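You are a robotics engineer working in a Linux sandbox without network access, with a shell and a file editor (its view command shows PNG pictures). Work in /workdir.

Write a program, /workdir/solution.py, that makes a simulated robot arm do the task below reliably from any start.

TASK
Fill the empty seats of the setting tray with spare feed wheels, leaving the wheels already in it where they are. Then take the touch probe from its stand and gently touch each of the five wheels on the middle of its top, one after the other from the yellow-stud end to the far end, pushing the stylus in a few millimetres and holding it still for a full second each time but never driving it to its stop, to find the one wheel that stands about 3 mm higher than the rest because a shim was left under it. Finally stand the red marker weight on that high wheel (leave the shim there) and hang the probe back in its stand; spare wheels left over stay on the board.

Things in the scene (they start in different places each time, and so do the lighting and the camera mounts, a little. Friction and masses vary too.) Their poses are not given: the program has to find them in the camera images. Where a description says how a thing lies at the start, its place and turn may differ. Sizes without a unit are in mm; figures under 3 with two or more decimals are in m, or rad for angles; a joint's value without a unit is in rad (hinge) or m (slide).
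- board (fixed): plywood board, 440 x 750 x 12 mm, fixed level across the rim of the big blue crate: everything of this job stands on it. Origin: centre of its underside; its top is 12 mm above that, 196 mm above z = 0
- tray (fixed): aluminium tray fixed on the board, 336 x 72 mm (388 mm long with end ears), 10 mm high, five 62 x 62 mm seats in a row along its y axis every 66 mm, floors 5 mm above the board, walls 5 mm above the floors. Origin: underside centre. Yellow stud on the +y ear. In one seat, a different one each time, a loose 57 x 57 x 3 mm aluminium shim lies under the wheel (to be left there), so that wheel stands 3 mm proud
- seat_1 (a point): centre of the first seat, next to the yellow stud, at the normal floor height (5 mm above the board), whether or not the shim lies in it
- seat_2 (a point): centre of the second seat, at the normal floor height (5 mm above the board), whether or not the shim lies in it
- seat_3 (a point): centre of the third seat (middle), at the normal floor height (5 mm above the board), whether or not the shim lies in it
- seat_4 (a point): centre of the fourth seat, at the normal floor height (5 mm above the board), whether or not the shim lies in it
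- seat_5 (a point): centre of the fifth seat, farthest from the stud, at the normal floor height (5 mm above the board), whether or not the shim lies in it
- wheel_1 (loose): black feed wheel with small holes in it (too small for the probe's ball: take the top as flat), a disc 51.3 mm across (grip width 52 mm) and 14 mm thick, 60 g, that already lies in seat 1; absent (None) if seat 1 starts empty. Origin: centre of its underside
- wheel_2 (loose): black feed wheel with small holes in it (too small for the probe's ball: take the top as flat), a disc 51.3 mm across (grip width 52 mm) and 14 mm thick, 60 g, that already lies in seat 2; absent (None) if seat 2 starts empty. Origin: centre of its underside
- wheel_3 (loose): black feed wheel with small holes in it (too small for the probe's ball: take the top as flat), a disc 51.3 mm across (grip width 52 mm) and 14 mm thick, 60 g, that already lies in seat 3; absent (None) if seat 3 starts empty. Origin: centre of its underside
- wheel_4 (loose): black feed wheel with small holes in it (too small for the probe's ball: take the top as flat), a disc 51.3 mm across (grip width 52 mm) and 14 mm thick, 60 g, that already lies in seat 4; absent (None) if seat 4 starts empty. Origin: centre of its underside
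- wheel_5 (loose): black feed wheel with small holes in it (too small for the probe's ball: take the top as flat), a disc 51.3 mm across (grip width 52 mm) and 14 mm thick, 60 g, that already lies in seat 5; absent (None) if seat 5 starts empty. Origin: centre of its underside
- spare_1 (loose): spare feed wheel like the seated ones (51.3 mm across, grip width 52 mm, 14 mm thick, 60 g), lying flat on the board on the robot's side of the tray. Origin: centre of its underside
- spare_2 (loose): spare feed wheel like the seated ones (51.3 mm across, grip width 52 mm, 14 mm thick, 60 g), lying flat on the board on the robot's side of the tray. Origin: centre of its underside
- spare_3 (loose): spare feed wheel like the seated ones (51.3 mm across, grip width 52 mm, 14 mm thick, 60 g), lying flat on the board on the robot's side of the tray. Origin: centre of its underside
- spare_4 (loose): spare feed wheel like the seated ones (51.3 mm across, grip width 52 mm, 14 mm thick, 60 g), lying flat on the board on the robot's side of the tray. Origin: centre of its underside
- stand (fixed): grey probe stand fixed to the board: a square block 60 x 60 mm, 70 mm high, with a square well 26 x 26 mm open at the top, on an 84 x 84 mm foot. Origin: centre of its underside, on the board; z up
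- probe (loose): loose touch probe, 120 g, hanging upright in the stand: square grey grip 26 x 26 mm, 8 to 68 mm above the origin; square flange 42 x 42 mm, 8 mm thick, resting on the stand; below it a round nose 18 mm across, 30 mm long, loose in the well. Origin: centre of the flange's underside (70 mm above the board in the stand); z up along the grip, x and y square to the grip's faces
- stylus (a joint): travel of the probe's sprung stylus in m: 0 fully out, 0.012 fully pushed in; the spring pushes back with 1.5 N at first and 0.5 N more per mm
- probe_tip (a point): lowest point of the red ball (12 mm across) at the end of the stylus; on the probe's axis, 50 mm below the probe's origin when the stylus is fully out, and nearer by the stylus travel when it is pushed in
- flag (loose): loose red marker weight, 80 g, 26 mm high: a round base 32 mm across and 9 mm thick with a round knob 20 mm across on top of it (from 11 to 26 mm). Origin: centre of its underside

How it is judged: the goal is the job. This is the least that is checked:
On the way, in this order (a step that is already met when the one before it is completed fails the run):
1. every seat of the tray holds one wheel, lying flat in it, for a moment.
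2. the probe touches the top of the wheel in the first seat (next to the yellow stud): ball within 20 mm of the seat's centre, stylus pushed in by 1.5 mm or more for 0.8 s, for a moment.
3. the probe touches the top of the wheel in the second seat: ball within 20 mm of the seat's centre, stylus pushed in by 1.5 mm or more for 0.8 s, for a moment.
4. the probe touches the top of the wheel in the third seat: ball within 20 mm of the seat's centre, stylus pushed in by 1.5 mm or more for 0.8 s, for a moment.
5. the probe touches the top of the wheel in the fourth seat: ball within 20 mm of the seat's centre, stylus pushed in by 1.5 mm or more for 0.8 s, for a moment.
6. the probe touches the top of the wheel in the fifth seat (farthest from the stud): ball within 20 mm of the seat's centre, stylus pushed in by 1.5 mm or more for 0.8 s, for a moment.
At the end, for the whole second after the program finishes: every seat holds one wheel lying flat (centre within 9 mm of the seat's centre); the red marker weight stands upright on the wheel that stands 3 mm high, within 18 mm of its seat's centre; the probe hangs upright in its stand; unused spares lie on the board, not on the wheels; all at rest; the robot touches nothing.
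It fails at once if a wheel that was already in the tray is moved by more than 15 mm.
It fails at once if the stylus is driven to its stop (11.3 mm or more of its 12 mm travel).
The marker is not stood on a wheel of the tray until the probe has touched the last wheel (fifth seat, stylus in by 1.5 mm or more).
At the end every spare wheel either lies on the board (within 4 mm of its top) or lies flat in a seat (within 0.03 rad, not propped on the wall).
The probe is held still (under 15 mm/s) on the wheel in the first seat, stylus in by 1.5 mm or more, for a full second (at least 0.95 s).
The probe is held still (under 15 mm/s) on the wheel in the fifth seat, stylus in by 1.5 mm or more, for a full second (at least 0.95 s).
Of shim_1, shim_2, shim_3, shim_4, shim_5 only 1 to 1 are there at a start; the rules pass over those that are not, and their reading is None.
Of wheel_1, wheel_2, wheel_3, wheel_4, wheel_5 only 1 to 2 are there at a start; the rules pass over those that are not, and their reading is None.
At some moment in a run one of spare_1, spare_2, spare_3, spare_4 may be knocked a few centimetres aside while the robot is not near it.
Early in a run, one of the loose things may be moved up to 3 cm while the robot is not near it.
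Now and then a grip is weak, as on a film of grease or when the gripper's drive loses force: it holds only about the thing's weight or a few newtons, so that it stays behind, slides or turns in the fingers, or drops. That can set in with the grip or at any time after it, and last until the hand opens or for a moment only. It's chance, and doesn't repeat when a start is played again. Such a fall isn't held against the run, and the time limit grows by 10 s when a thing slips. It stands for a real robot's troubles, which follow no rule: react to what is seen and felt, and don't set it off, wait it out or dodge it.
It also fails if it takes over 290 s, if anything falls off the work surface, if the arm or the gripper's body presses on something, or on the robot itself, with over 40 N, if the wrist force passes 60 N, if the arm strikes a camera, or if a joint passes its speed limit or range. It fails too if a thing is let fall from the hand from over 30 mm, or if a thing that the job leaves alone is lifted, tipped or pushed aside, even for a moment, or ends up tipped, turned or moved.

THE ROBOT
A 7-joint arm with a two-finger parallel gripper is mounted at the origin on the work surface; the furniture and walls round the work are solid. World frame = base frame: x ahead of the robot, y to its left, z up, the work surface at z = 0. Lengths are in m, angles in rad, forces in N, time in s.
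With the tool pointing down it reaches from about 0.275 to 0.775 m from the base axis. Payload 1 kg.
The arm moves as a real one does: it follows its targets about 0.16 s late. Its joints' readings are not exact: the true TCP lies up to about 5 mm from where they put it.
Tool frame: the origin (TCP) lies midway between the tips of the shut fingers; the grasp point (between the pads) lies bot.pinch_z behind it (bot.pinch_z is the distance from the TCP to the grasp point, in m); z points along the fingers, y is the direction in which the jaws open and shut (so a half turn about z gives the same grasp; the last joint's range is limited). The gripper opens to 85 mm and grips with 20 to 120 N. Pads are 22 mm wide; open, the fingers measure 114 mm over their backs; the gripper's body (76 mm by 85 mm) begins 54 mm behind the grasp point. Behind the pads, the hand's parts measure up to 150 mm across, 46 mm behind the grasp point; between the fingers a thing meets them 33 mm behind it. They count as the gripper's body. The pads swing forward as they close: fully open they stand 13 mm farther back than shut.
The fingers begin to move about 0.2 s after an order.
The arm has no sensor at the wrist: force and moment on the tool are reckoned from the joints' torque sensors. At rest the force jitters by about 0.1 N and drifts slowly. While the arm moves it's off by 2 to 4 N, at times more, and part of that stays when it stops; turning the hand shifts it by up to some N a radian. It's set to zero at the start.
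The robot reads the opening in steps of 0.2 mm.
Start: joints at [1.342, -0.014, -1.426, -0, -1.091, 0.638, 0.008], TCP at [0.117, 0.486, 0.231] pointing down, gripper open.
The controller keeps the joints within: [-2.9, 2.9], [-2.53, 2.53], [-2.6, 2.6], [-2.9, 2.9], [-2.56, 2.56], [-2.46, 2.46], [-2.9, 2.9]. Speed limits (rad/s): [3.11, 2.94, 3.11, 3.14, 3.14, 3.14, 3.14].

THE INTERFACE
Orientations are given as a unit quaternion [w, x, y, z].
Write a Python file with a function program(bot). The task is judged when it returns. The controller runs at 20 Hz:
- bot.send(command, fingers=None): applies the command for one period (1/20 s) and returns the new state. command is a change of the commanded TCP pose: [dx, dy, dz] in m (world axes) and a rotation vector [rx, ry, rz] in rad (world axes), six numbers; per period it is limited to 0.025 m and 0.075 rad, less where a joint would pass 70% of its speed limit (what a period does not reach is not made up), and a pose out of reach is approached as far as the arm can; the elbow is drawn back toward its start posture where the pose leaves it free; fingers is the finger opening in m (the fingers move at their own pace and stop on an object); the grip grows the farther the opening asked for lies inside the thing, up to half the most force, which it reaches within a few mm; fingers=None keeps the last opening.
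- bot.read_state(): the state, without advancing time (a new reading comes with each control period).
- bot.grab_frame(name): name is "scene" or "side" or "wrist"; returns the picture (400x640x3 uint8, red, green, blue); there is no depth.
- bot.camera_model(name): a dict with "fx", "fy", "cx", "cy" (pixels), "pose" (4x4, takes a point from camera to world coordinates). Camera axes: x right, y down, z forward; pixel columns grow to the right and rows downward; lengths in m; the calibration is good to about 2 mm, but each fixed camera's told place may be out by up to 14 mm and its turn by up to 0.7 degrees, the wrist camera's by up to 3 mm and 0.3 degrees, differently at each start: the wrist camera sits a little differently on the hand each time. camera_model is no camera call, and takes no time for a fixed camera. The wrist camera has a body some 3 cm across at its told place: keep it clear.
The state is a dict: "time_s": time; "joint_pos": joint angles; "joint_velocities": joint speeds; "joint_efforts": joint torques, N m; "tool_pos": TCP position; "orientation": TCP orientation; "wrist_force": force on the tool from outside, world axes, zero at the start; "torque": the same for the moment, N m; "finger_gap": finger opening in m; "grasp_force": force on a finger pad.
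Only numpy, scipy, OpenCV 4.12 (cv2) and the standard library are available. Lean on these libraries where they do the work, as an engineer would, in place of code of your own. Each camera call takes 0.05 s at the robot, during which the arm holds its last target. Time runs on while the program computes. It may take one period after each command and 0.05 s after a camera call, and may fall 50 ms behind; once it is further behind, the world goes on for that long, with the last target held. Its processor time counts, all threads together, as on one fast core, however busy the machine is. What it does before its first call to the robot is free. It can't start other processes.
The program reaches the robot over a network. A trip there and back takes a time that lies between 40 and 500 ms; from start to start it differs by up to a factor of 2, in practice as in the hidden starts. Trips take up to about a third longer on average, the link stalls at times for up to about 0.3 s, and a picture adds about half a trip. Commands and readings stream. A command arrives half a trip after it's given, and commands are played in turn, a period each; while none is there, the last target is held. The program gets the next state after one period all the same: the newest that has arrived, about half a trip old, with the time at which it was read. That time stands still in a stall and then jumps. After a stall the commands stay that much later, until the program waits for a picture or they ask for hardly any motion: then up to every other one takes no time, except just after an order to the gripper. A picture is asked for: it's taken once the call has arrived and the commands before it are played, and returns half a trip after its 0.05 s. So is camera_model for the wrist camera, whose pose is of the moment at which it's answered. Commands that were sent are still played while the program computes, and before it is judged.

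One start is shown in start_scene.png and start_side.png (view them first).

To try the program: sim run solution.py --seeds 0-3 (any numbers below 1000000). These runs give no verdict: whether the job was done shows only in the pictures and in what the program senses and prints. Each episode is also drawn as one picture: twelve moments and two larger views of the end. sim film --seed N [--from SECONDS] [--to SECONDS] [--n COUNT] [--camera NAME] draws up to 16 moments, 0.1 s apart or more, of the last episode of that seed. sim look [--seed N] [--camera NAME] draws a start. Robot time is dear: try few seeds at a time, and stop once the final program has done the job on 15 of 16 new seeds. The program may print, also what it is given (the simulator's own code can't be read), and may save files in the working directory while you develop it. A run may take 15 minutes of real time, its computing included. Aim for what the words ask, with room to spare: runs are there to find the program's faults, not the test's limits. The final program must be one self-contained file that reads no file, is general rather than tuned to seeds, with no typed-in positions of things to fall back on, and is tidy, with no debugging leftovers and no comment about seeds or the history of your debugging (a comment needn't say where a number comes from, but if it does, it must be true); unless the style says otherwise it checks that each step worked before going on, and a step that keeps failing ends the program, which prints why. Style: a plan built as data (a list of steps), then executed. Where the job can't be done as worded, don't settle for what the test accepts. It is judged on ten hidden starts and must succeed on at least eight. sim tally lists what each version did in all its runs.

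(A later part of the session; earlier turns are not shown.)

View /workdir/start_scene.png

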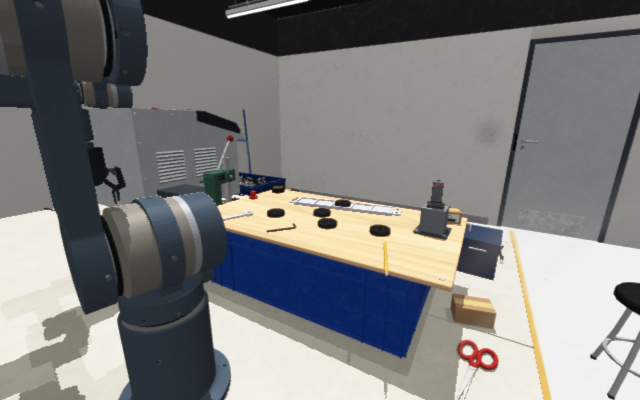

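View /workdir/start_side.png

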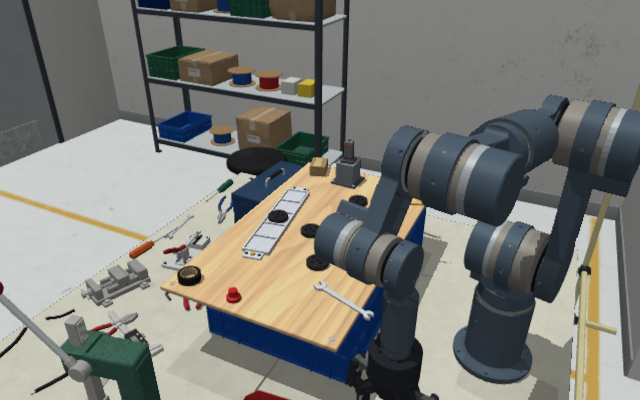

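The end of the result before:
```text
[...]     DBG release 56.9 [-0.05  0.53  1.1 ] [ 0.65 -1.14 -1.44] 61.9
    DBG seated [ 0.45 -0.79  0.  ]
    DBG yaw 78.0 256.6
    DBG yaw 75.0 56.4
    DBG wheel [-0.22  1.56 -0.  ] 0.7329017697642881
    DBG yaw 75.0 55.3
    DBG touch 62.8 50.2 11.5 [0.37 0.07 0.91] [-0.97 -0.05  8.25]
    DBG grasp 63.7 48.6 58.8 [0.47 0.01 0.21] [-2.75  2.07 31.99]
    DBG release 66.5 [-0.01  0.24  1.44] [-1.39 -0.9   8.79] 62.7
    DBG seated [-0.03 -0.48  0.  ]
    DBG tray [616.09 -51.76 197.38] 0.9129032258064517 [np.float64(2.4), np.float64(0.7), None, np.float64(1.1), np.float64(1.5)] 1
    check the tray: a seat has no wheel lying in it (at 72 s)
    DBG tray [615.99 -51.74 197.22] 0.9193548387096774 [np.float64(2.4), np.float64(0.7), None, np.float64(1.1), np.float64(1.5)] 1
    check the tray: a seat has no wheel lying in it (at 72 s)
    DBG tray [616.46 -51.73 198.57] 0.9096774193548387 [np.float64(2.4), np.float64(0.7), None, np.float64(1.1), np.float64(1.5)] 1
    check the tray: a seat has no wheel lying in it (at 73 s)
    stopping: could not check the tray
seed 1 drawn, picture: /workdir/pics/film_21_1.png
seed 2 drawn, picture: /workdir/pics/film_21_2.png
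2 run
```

```bash
cd /workdir; python3 - <<'E'
exec(open('dev/lib.py').read())
ims=[]
for tag,ts,tr in ((14146,(58,66),(0.5989,0.0537,0.1972,12.8)),(21438,(72,73),(0.6161,-0.0517,0.1973,-11.7))):
  V,S=load(tag)
  T=upright(*tr[:3],np.radians(tr[3]))
  v=[v for v in V if ts[0]<v.t<ts[1] and abs(v.hand[2,3]-.367)<.01][0]
  im=canvas(v,3)
  for i in range(5):
    f,sh=fit_upright([v],WHEEL,T@pose((0,(2-i)*.066,.005)),DARK);draw(im,v,WHEEL,f,k=3);print(sh,apply(np.linalg.inv(T),f[:3,3])*1e3)
  ims.append(im[250:650])
V,S=load(14146)
v=[v for v in V if 111<v.t<113][0]
f,sh=fit_upright([v],MARKER,upright(.391,.289,.1976),RED);im=canvas(v,3);draw(im,v,MARKER,f,k=3);ims.append(im[450:850])
sheet(ims,1)
for s in S[::2]:
    if 45.5<s['time_s']<51.6: print(round(s['time_s'],2),round(s['finger_gap']*1e3,1),round(s['grasp_force'],1),s['wrist_force'],round(s['tool_pos'][2]*1e3,2),round(s['target'][2,3]*1e3,2))
E
```

View /workdir/d/v.png

```text
0.9444444444444444 [  0.59 131.84   5.  ]
0.9814814814814815 [-1.54 68.49  5.  ]
0.9074074074074074 [0.49 0.7  5.  ]
0.2777777777777778 [  4.35 -68.19   5.  ]
0.7962962962962963 [   0.87 -132.72    5.  ]
0.8518518518518519 [ -1.34 134.28   5.  ]
1.0 [ 0.5  65.61  5.  ]
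0.14814814814814814 [-2.65 -3.27  5.  ]
0.9814814814814815 [  1.11 -67.12   5.  ]
0.9259259259259259 [   0.64 -133.51    5.  ]
45.52 48.6 61.8 [-6.67  5.18 -1.08] 235.92 233.98
45.62 48.6 61.8 [-6.21  4.42 -1.12] 235.95 233.98
45.73 48.6 61.8 [-5.31  3.75 -0.15] 235.61 232.82
45.83 48.6 61.8 [-4.42  4.62  0.21] 235.02 225.72
45.92 48.6 61.8 [-5.16  6.79  1.18] 233.58 217.15
46.02 48.6 61.8 [-6.81  4.66 -1.28] 230.93 212.98
46.12 48.6 61.9 [-3.57  5.35 -0.41] 225.58 212.1
46.23 48.6 61.8 [-5.11  4.91  0.11] 218.19 210.07
46.33 48.6 61.8 [-5.3   5.73  1.19] 214.15 207.8
46.42 48.6 61.8 [-4.7   5.36  0.48] 212.33 206.22
46.52 48.6 61.8 [-4.66  4.28 -0.36] 210.28 205.98
46.62 48.6 61.8 [-6.01  3.94 -0.32] 208.12 205.98
46.73 48.6 62.8 [-6.47  5.05  9.45] 207.63 205.98
46.83 48.6 62.7 [-6.31  5.33  8.95] 207.63 205.98
46.92 48.6 62.7 [-6.11  5.58  8.94] 207.63 205.98
47.02 48.6 62.7 [-6.12  5.4   9.  ] 207.63 205.98
47.12 48.6 62.7 [-6.16  5.45  8.96] 207.63 205.98
47.23 48.6 62.7 [-6.27  5.44  8.93] 207.63 205.98
47.33 48.6 62.7 [-6.21  5.43  8.85] 207.63 205.98
47.42 48.6 62.7 [-6.28  5.42  8.85] 207.63 205.98
47.52 48.6 62.7 [-6.17  5.49  8.78] 207.63 205.98
47.62 48.6 62.7 [-6.21  5.42  8.9 ] 207.63 205.98
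47.73 48.6 62.7 [-6.16  5.36  8.93] 207.63 205.98
47.83 48.6 62.7 [-6.14  5.34  8.89] 207.63 205.98
47.92 48.6 62.7 [-6.08  5.44  8.97] 207.64 205.98
48.02 48.6 62.6 [-5.87  5.67  7.72] 207.64 207.21
48.12 48.6 62.6 [-5.88  5.6   7.68] 207.64 205.98
48.23 48.6 63.2 [-6.78  5.9  13.5 ] 207.61 205.98
48.33 48.6 63.5 [-7.35  6.02 17.39] 207.58 205.98
48.42 48.6 63.7 [-7.69  6.09 18.76] 207.57 205.98
48.52 48.6 63.7 [-7.59  6.02 19.24] 207.57 205.98
48.62 48.6 63.7 [-7.92  6.19 19.44] 207.57 205.98
48.73 48.6 63.8 [-7.87  6.24 19.46] 207.57 205.98
48.83 48.6 63.7 [-7.4   5.23 18.94] 207.57 205.98
48.92 48.6 63.7 [-7.36  5.24 18.89] 207.57 205.98
49.02 48.6 63.7 [-7.26  5.01 19.03] 207.57 205.98
49.12 48.6 63.7 [-7.33  5.13 19.04] 207.57 205.98
49.23 48.6 63.7 [-7.22  5.2  19.08] 207.57 205.98
49.33 48.6 63.7 [-7.19  5.18 18.97] 207.57 205.98
49.42 48.6 63.7 [-7.17  5.02 19.07] 207.57 205.98
49.52 48.6 63.7 [-7.26  5.03 18.92] 207.57 205.98
49.62 48.6 63.7 [-7.25  5.07 19.01] 207.57 205.98
49.73 48.6 63.7 [-7.22  5.11 18.9 ] 207.57 206.4
49.83 48.6 63.8 [-7.04  4.86 19.78] 207.56 205.98
49.92 48.6 64.5 [-9.09  3.36 27.59] 207.52 205.98
50.02 48.6 64.7 [-9.38  3.59 29.24] 207.51 205.98
50.12 48.6 64.8 [-9.52  3.53 29.96] 207.5 205.98
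50.23 48.6 64.8 [-9.58  3.43 30.24] 207.5 205.98
50.33 48.6 64.8 [-9.66  3.47 30.29] 207.5 205.98
50.42 48.6 64.8 [-9.65  3.44 30.41] 207.5 205.98
50.52 48.6 64.8 [-9.63  3.49 30.56] 207.5 205.98
50.62 48.6 64.8 [-9.5   3.47 30.6 ] 207.5 205.98
50.73 48.6 64.8 [-9.68  3.36 30.66] 207.49 205.98
50.83 48.6 64.8 [-9.52  3.38 30.49] 207.5 205.98
50.92 48.6 64.8 [-9.54  3.42 30.49] 207.49 205.98
51.02 48.6 64.8 [-9.43  3.56 30.55] 207.49 205.98
51.12 48.6 64.8 [-9.43  3.48 30.46] 207.5 205.98
51.23 48.6 64.8 [-9.54  3.43 30.63] 207.49 205.98
51.33 48.6 64.8 [-9.46  3.59 30.45] 207.5 207.1
51.42 48.6 64.8 [-9.59  3.64 30.65] 207.5 205.98
51.52 48.6 65.3 [-10.41   2.13  34.25] 207.47 205.98
```

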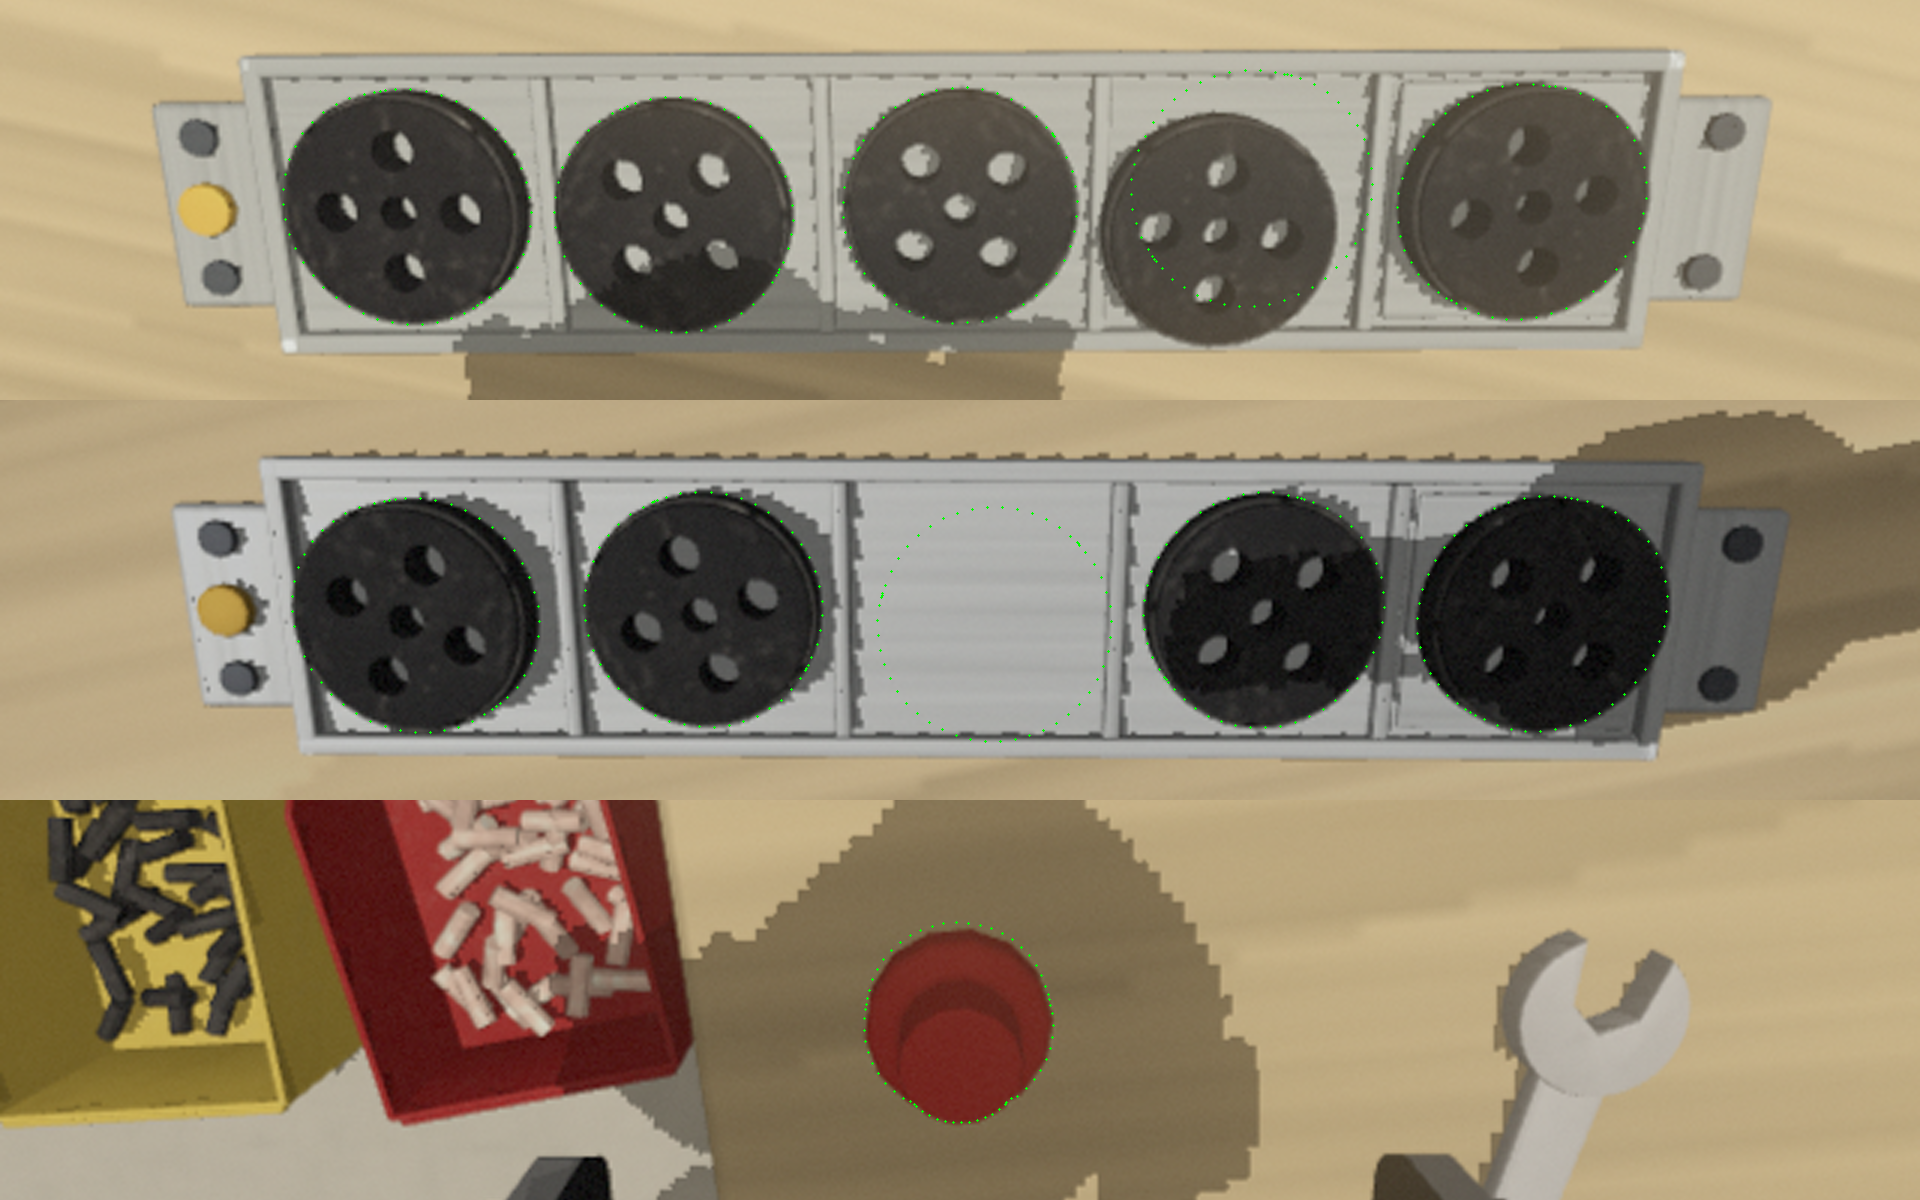

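```bash
cd /workdir; python3 - <<'E'
exec(open('dev/lib.py').read())
for tag,tr in ((14146,(0.5989,0.0537,0.1972,12.8)),(21438,(0.6161,-0.0517,0.1973,-11.7))):
  V,S=load(tag)
  T=upright(*tr[:3],np.radians(tr[3]))
  for ear in (3,4,5,6,7,8):
    B=[box(72, 336, 0, 10), box(52, 388, 0, ear)]
    print(ear,[(round(r[0][2,3]*1e3,2),round(r[1],2)) for r in (fit_upright([V[6]],B,T,ON_WOOD,.003),fit_upright(V[3:6],B,T,ON_WOOD,.003))])
V,S=load(14146)
vs=[v for v in V if 111<v.t<113]+[V[-1]]
for M in ([cylinder(32,0,9),cylinder(20,9,26)],[cylinder(31.5,2,9),cylinder(20,9,26)],[cylinder(31.5,3,8),cylinder(20,9,25.5)],[cylinder(31.3,1,8),cylinder(19.7,9,26)]):
  print([(r[0][:3,3]*1e3,round(r[1],2)) for r in (fit_upright([v],M,g,RED,.003) for v,g in zip(vs,(upright(.391,.289,.196),upright(.6278,-.074,.218))))])
T=upright(0.5989,0.0537,0.1962,np.radians(12.8))
ims=[]
for v in V:
  if 77<v.t<100 and abs(v.hand[2,3]-.305)<.012:
    k=np.argmin([np.linalg.norm(apply(T,(0,(2-i)*.066,0))[:2]-v.hand[:2,3]) for i in range(5)])
    f,sh=fit_upright([v],WHEEL,T@pose((0,(2-k)*.066,.005)),[('log_light',14)]+DARK);print(v.t,v.hand[2,3],k,sh,apply(np.linalg.inv(T),f[:3,3])*1e3)
    im=canvas(v,2);draw(im,v,WHEEL,f,k=2);ims.append(im[:480,400:880])
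sheet(ims,5)
V,S=load(21438)
sheet([canvas(v) for v in V if 37<v.t<53],3,'v1')
E
```

View /workdir/d/v.png

View /workdir/d/v1.png

```text
3 [(np.float64(197.75), np.float64(0.95)), (np.float64(197.15), np.float64(0.95))]
4 [(np.float64(197.38), np.float64(0.9)), (np.float64(196.94), np.float64(0.95))]
5 [(np.float64(196.59), np.float64(0.88)), (np.float64(196.87), np.float64(0.93))]
6 [(np.float64(196.49), np.float64(0.81)), (np.float64(196.92), np.float64(0.89))]
7 [(np.float64(196.48), np.float64(0.81)), (np.float64(196.86), np.float64(0.89))]
8 [(np.float64(196.65), np.float64(0.78)), (np.float64(196.69), np.float64(0.88))]
3 [(np.float64(197.99), np.float64(0.95)), (np.float64(199.12), np.float64(0.84))]
4 [(np.float64(197.45), np.float64(0.92)), (np.float64(198.38), np.float64(0.81))]
5 [(np.float64(196.7), np.float64(0.88)), (np.float64(197.9), np.float64(0.76))]
6 [(np.float64(196.63), np.float64(0.81)), (np.float64(197.84), np.float64(0.74))]
7 [(np.float64(196.92), np.float64(0.79)), (np.float64(198.36), np.float64(0.74))]
8 [(np.float64(197.17), np.float64(0.79)), (np.float64(199.12), np.float64(0.75))]
[(array([388.34, 289.36, 191.1 ]), np.float64(1.0)), (array([625.91, -74.14, 214.34]), np.float64(1.0))]
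[(array([390.1 , 289.3 , 195.15]), np.float64(1.0)), (array([627.57, -74.17, 218.17]), np.float64(1.0))]
[(array([390.79, 289.27, 197.2 ]), np.float64(0.98)), (array([628.21, -74.16, 220.1 ]), np.float64(1.0))]
[(array([390.28, 289.3 , 196.15]), np.float64(0.98)), (array([627.81, -74.17, 219.36]), np.float64(0.98))]
78.4167 0.30776241677722105 0 0.8518518518518519 [ -0.3 131.3   5. ]
79.7667 0.29336927735263946 0 0.8518518518518519 [  0.05 131.86   5.  ]
83.4083 0.30742606383795207 1 0.7777777777777778 [-1.9  68.17  5.  ]
84.7583 0.2934378719927752 1 0.7037037037037037 [-1.83 68.54  5.  ]
88.3917 0.3073734654401282 2 0.7222222222222222 [0.2  0.14 5.  ]
89.7417 0.29340467153096267 2 0.7777777777777778 [0.02 0.65 5.  ]
93.3917 0.30732865613238974 3 0.6851851851851852 [ -5.45 -62.18   5.  ]
94.7333 0.29343337088739097 3 0.6296296296296297 [ -5.59 -61.66   5.  ]
98.375 0.3075376938639851 4 0.42592592592592593 [   0.8  -133.49    5.  ]
```

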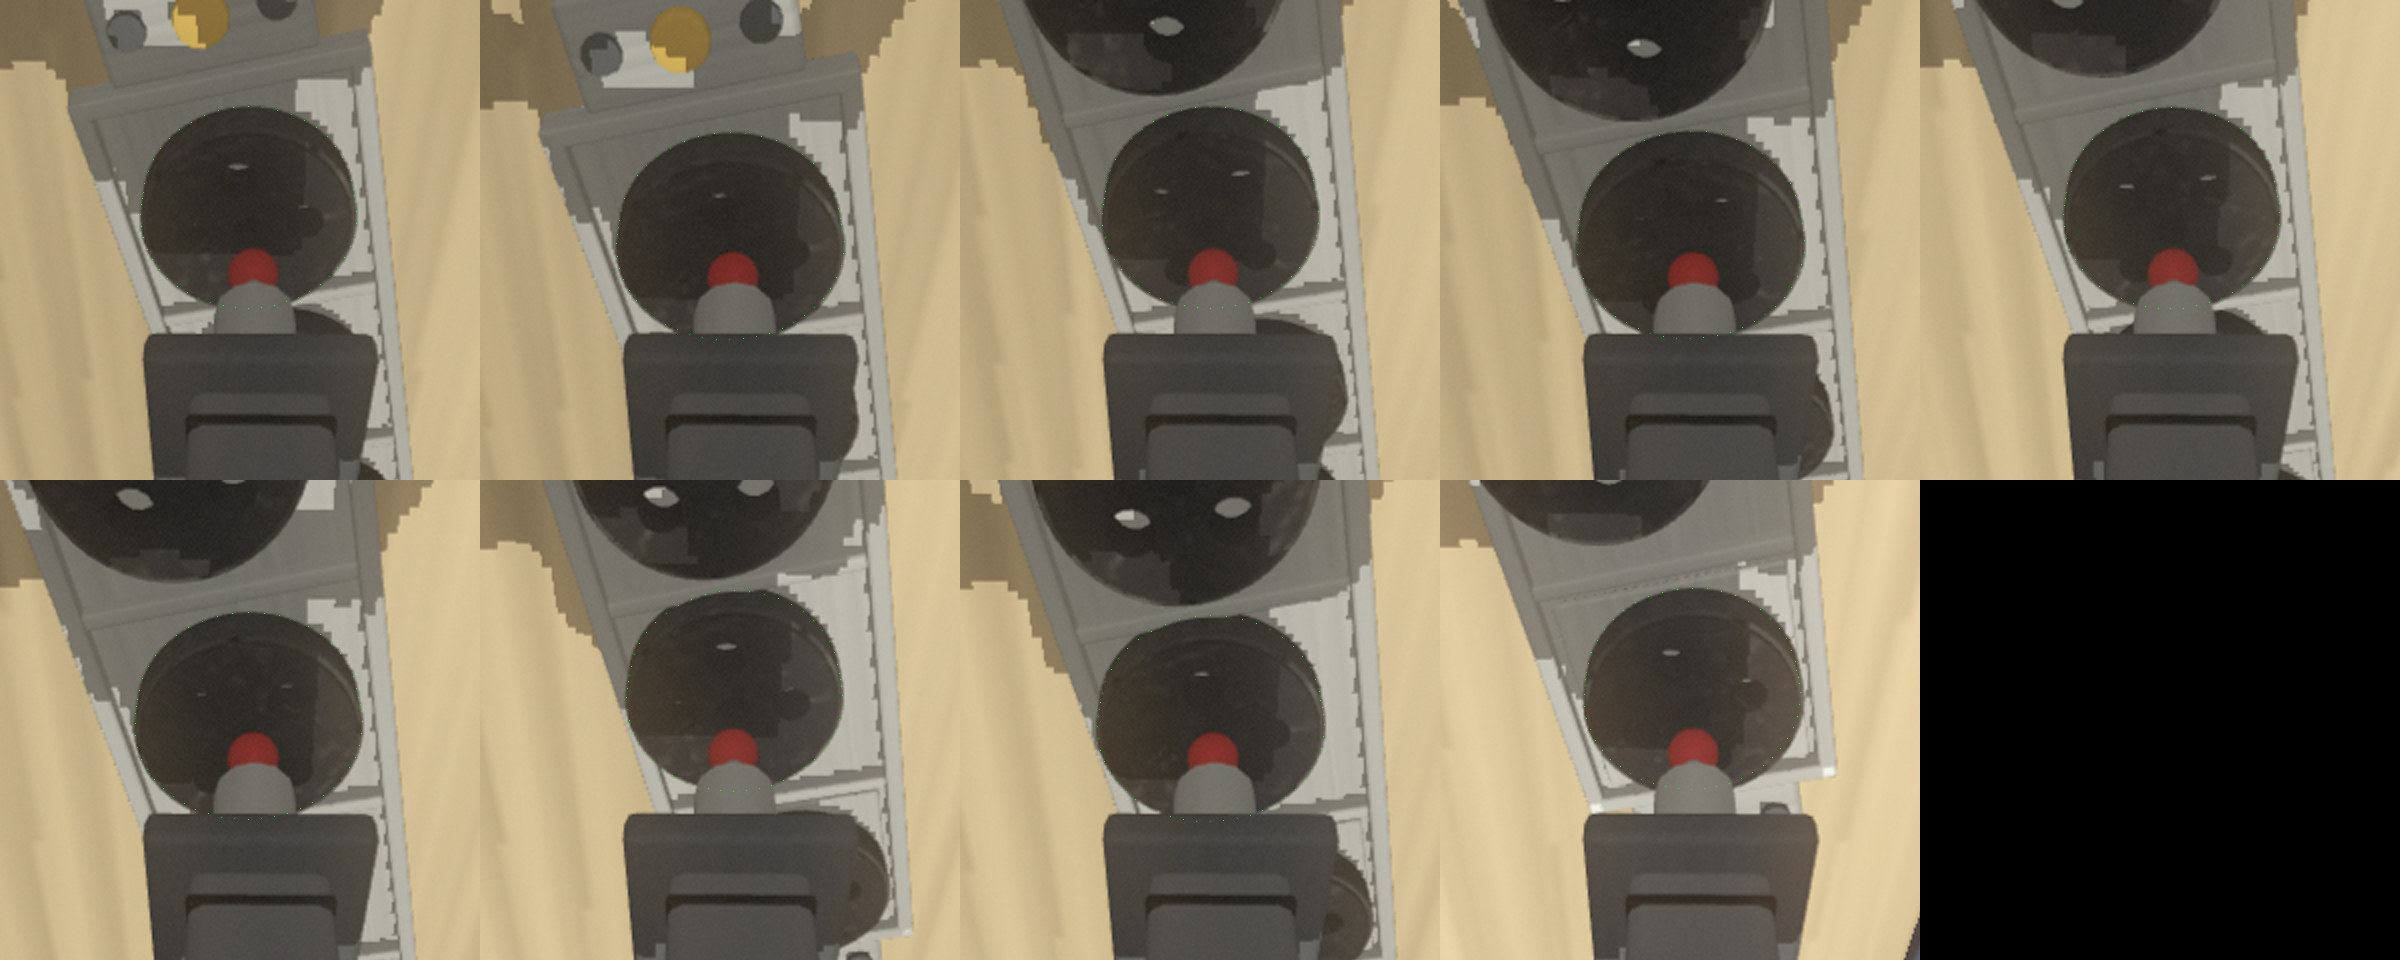

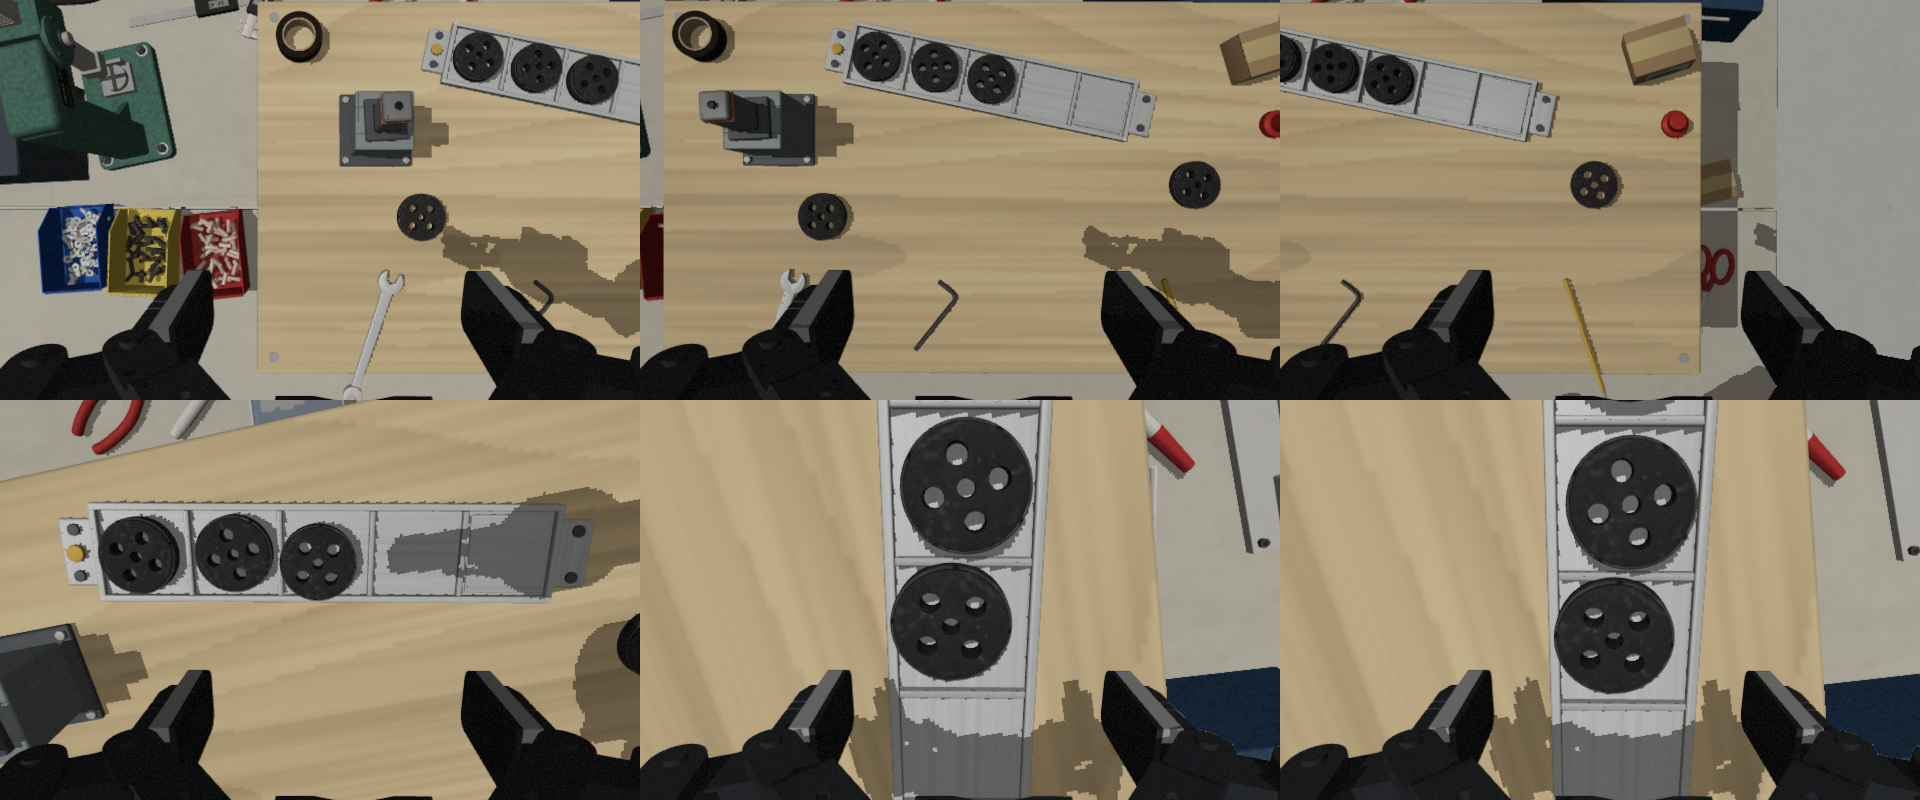

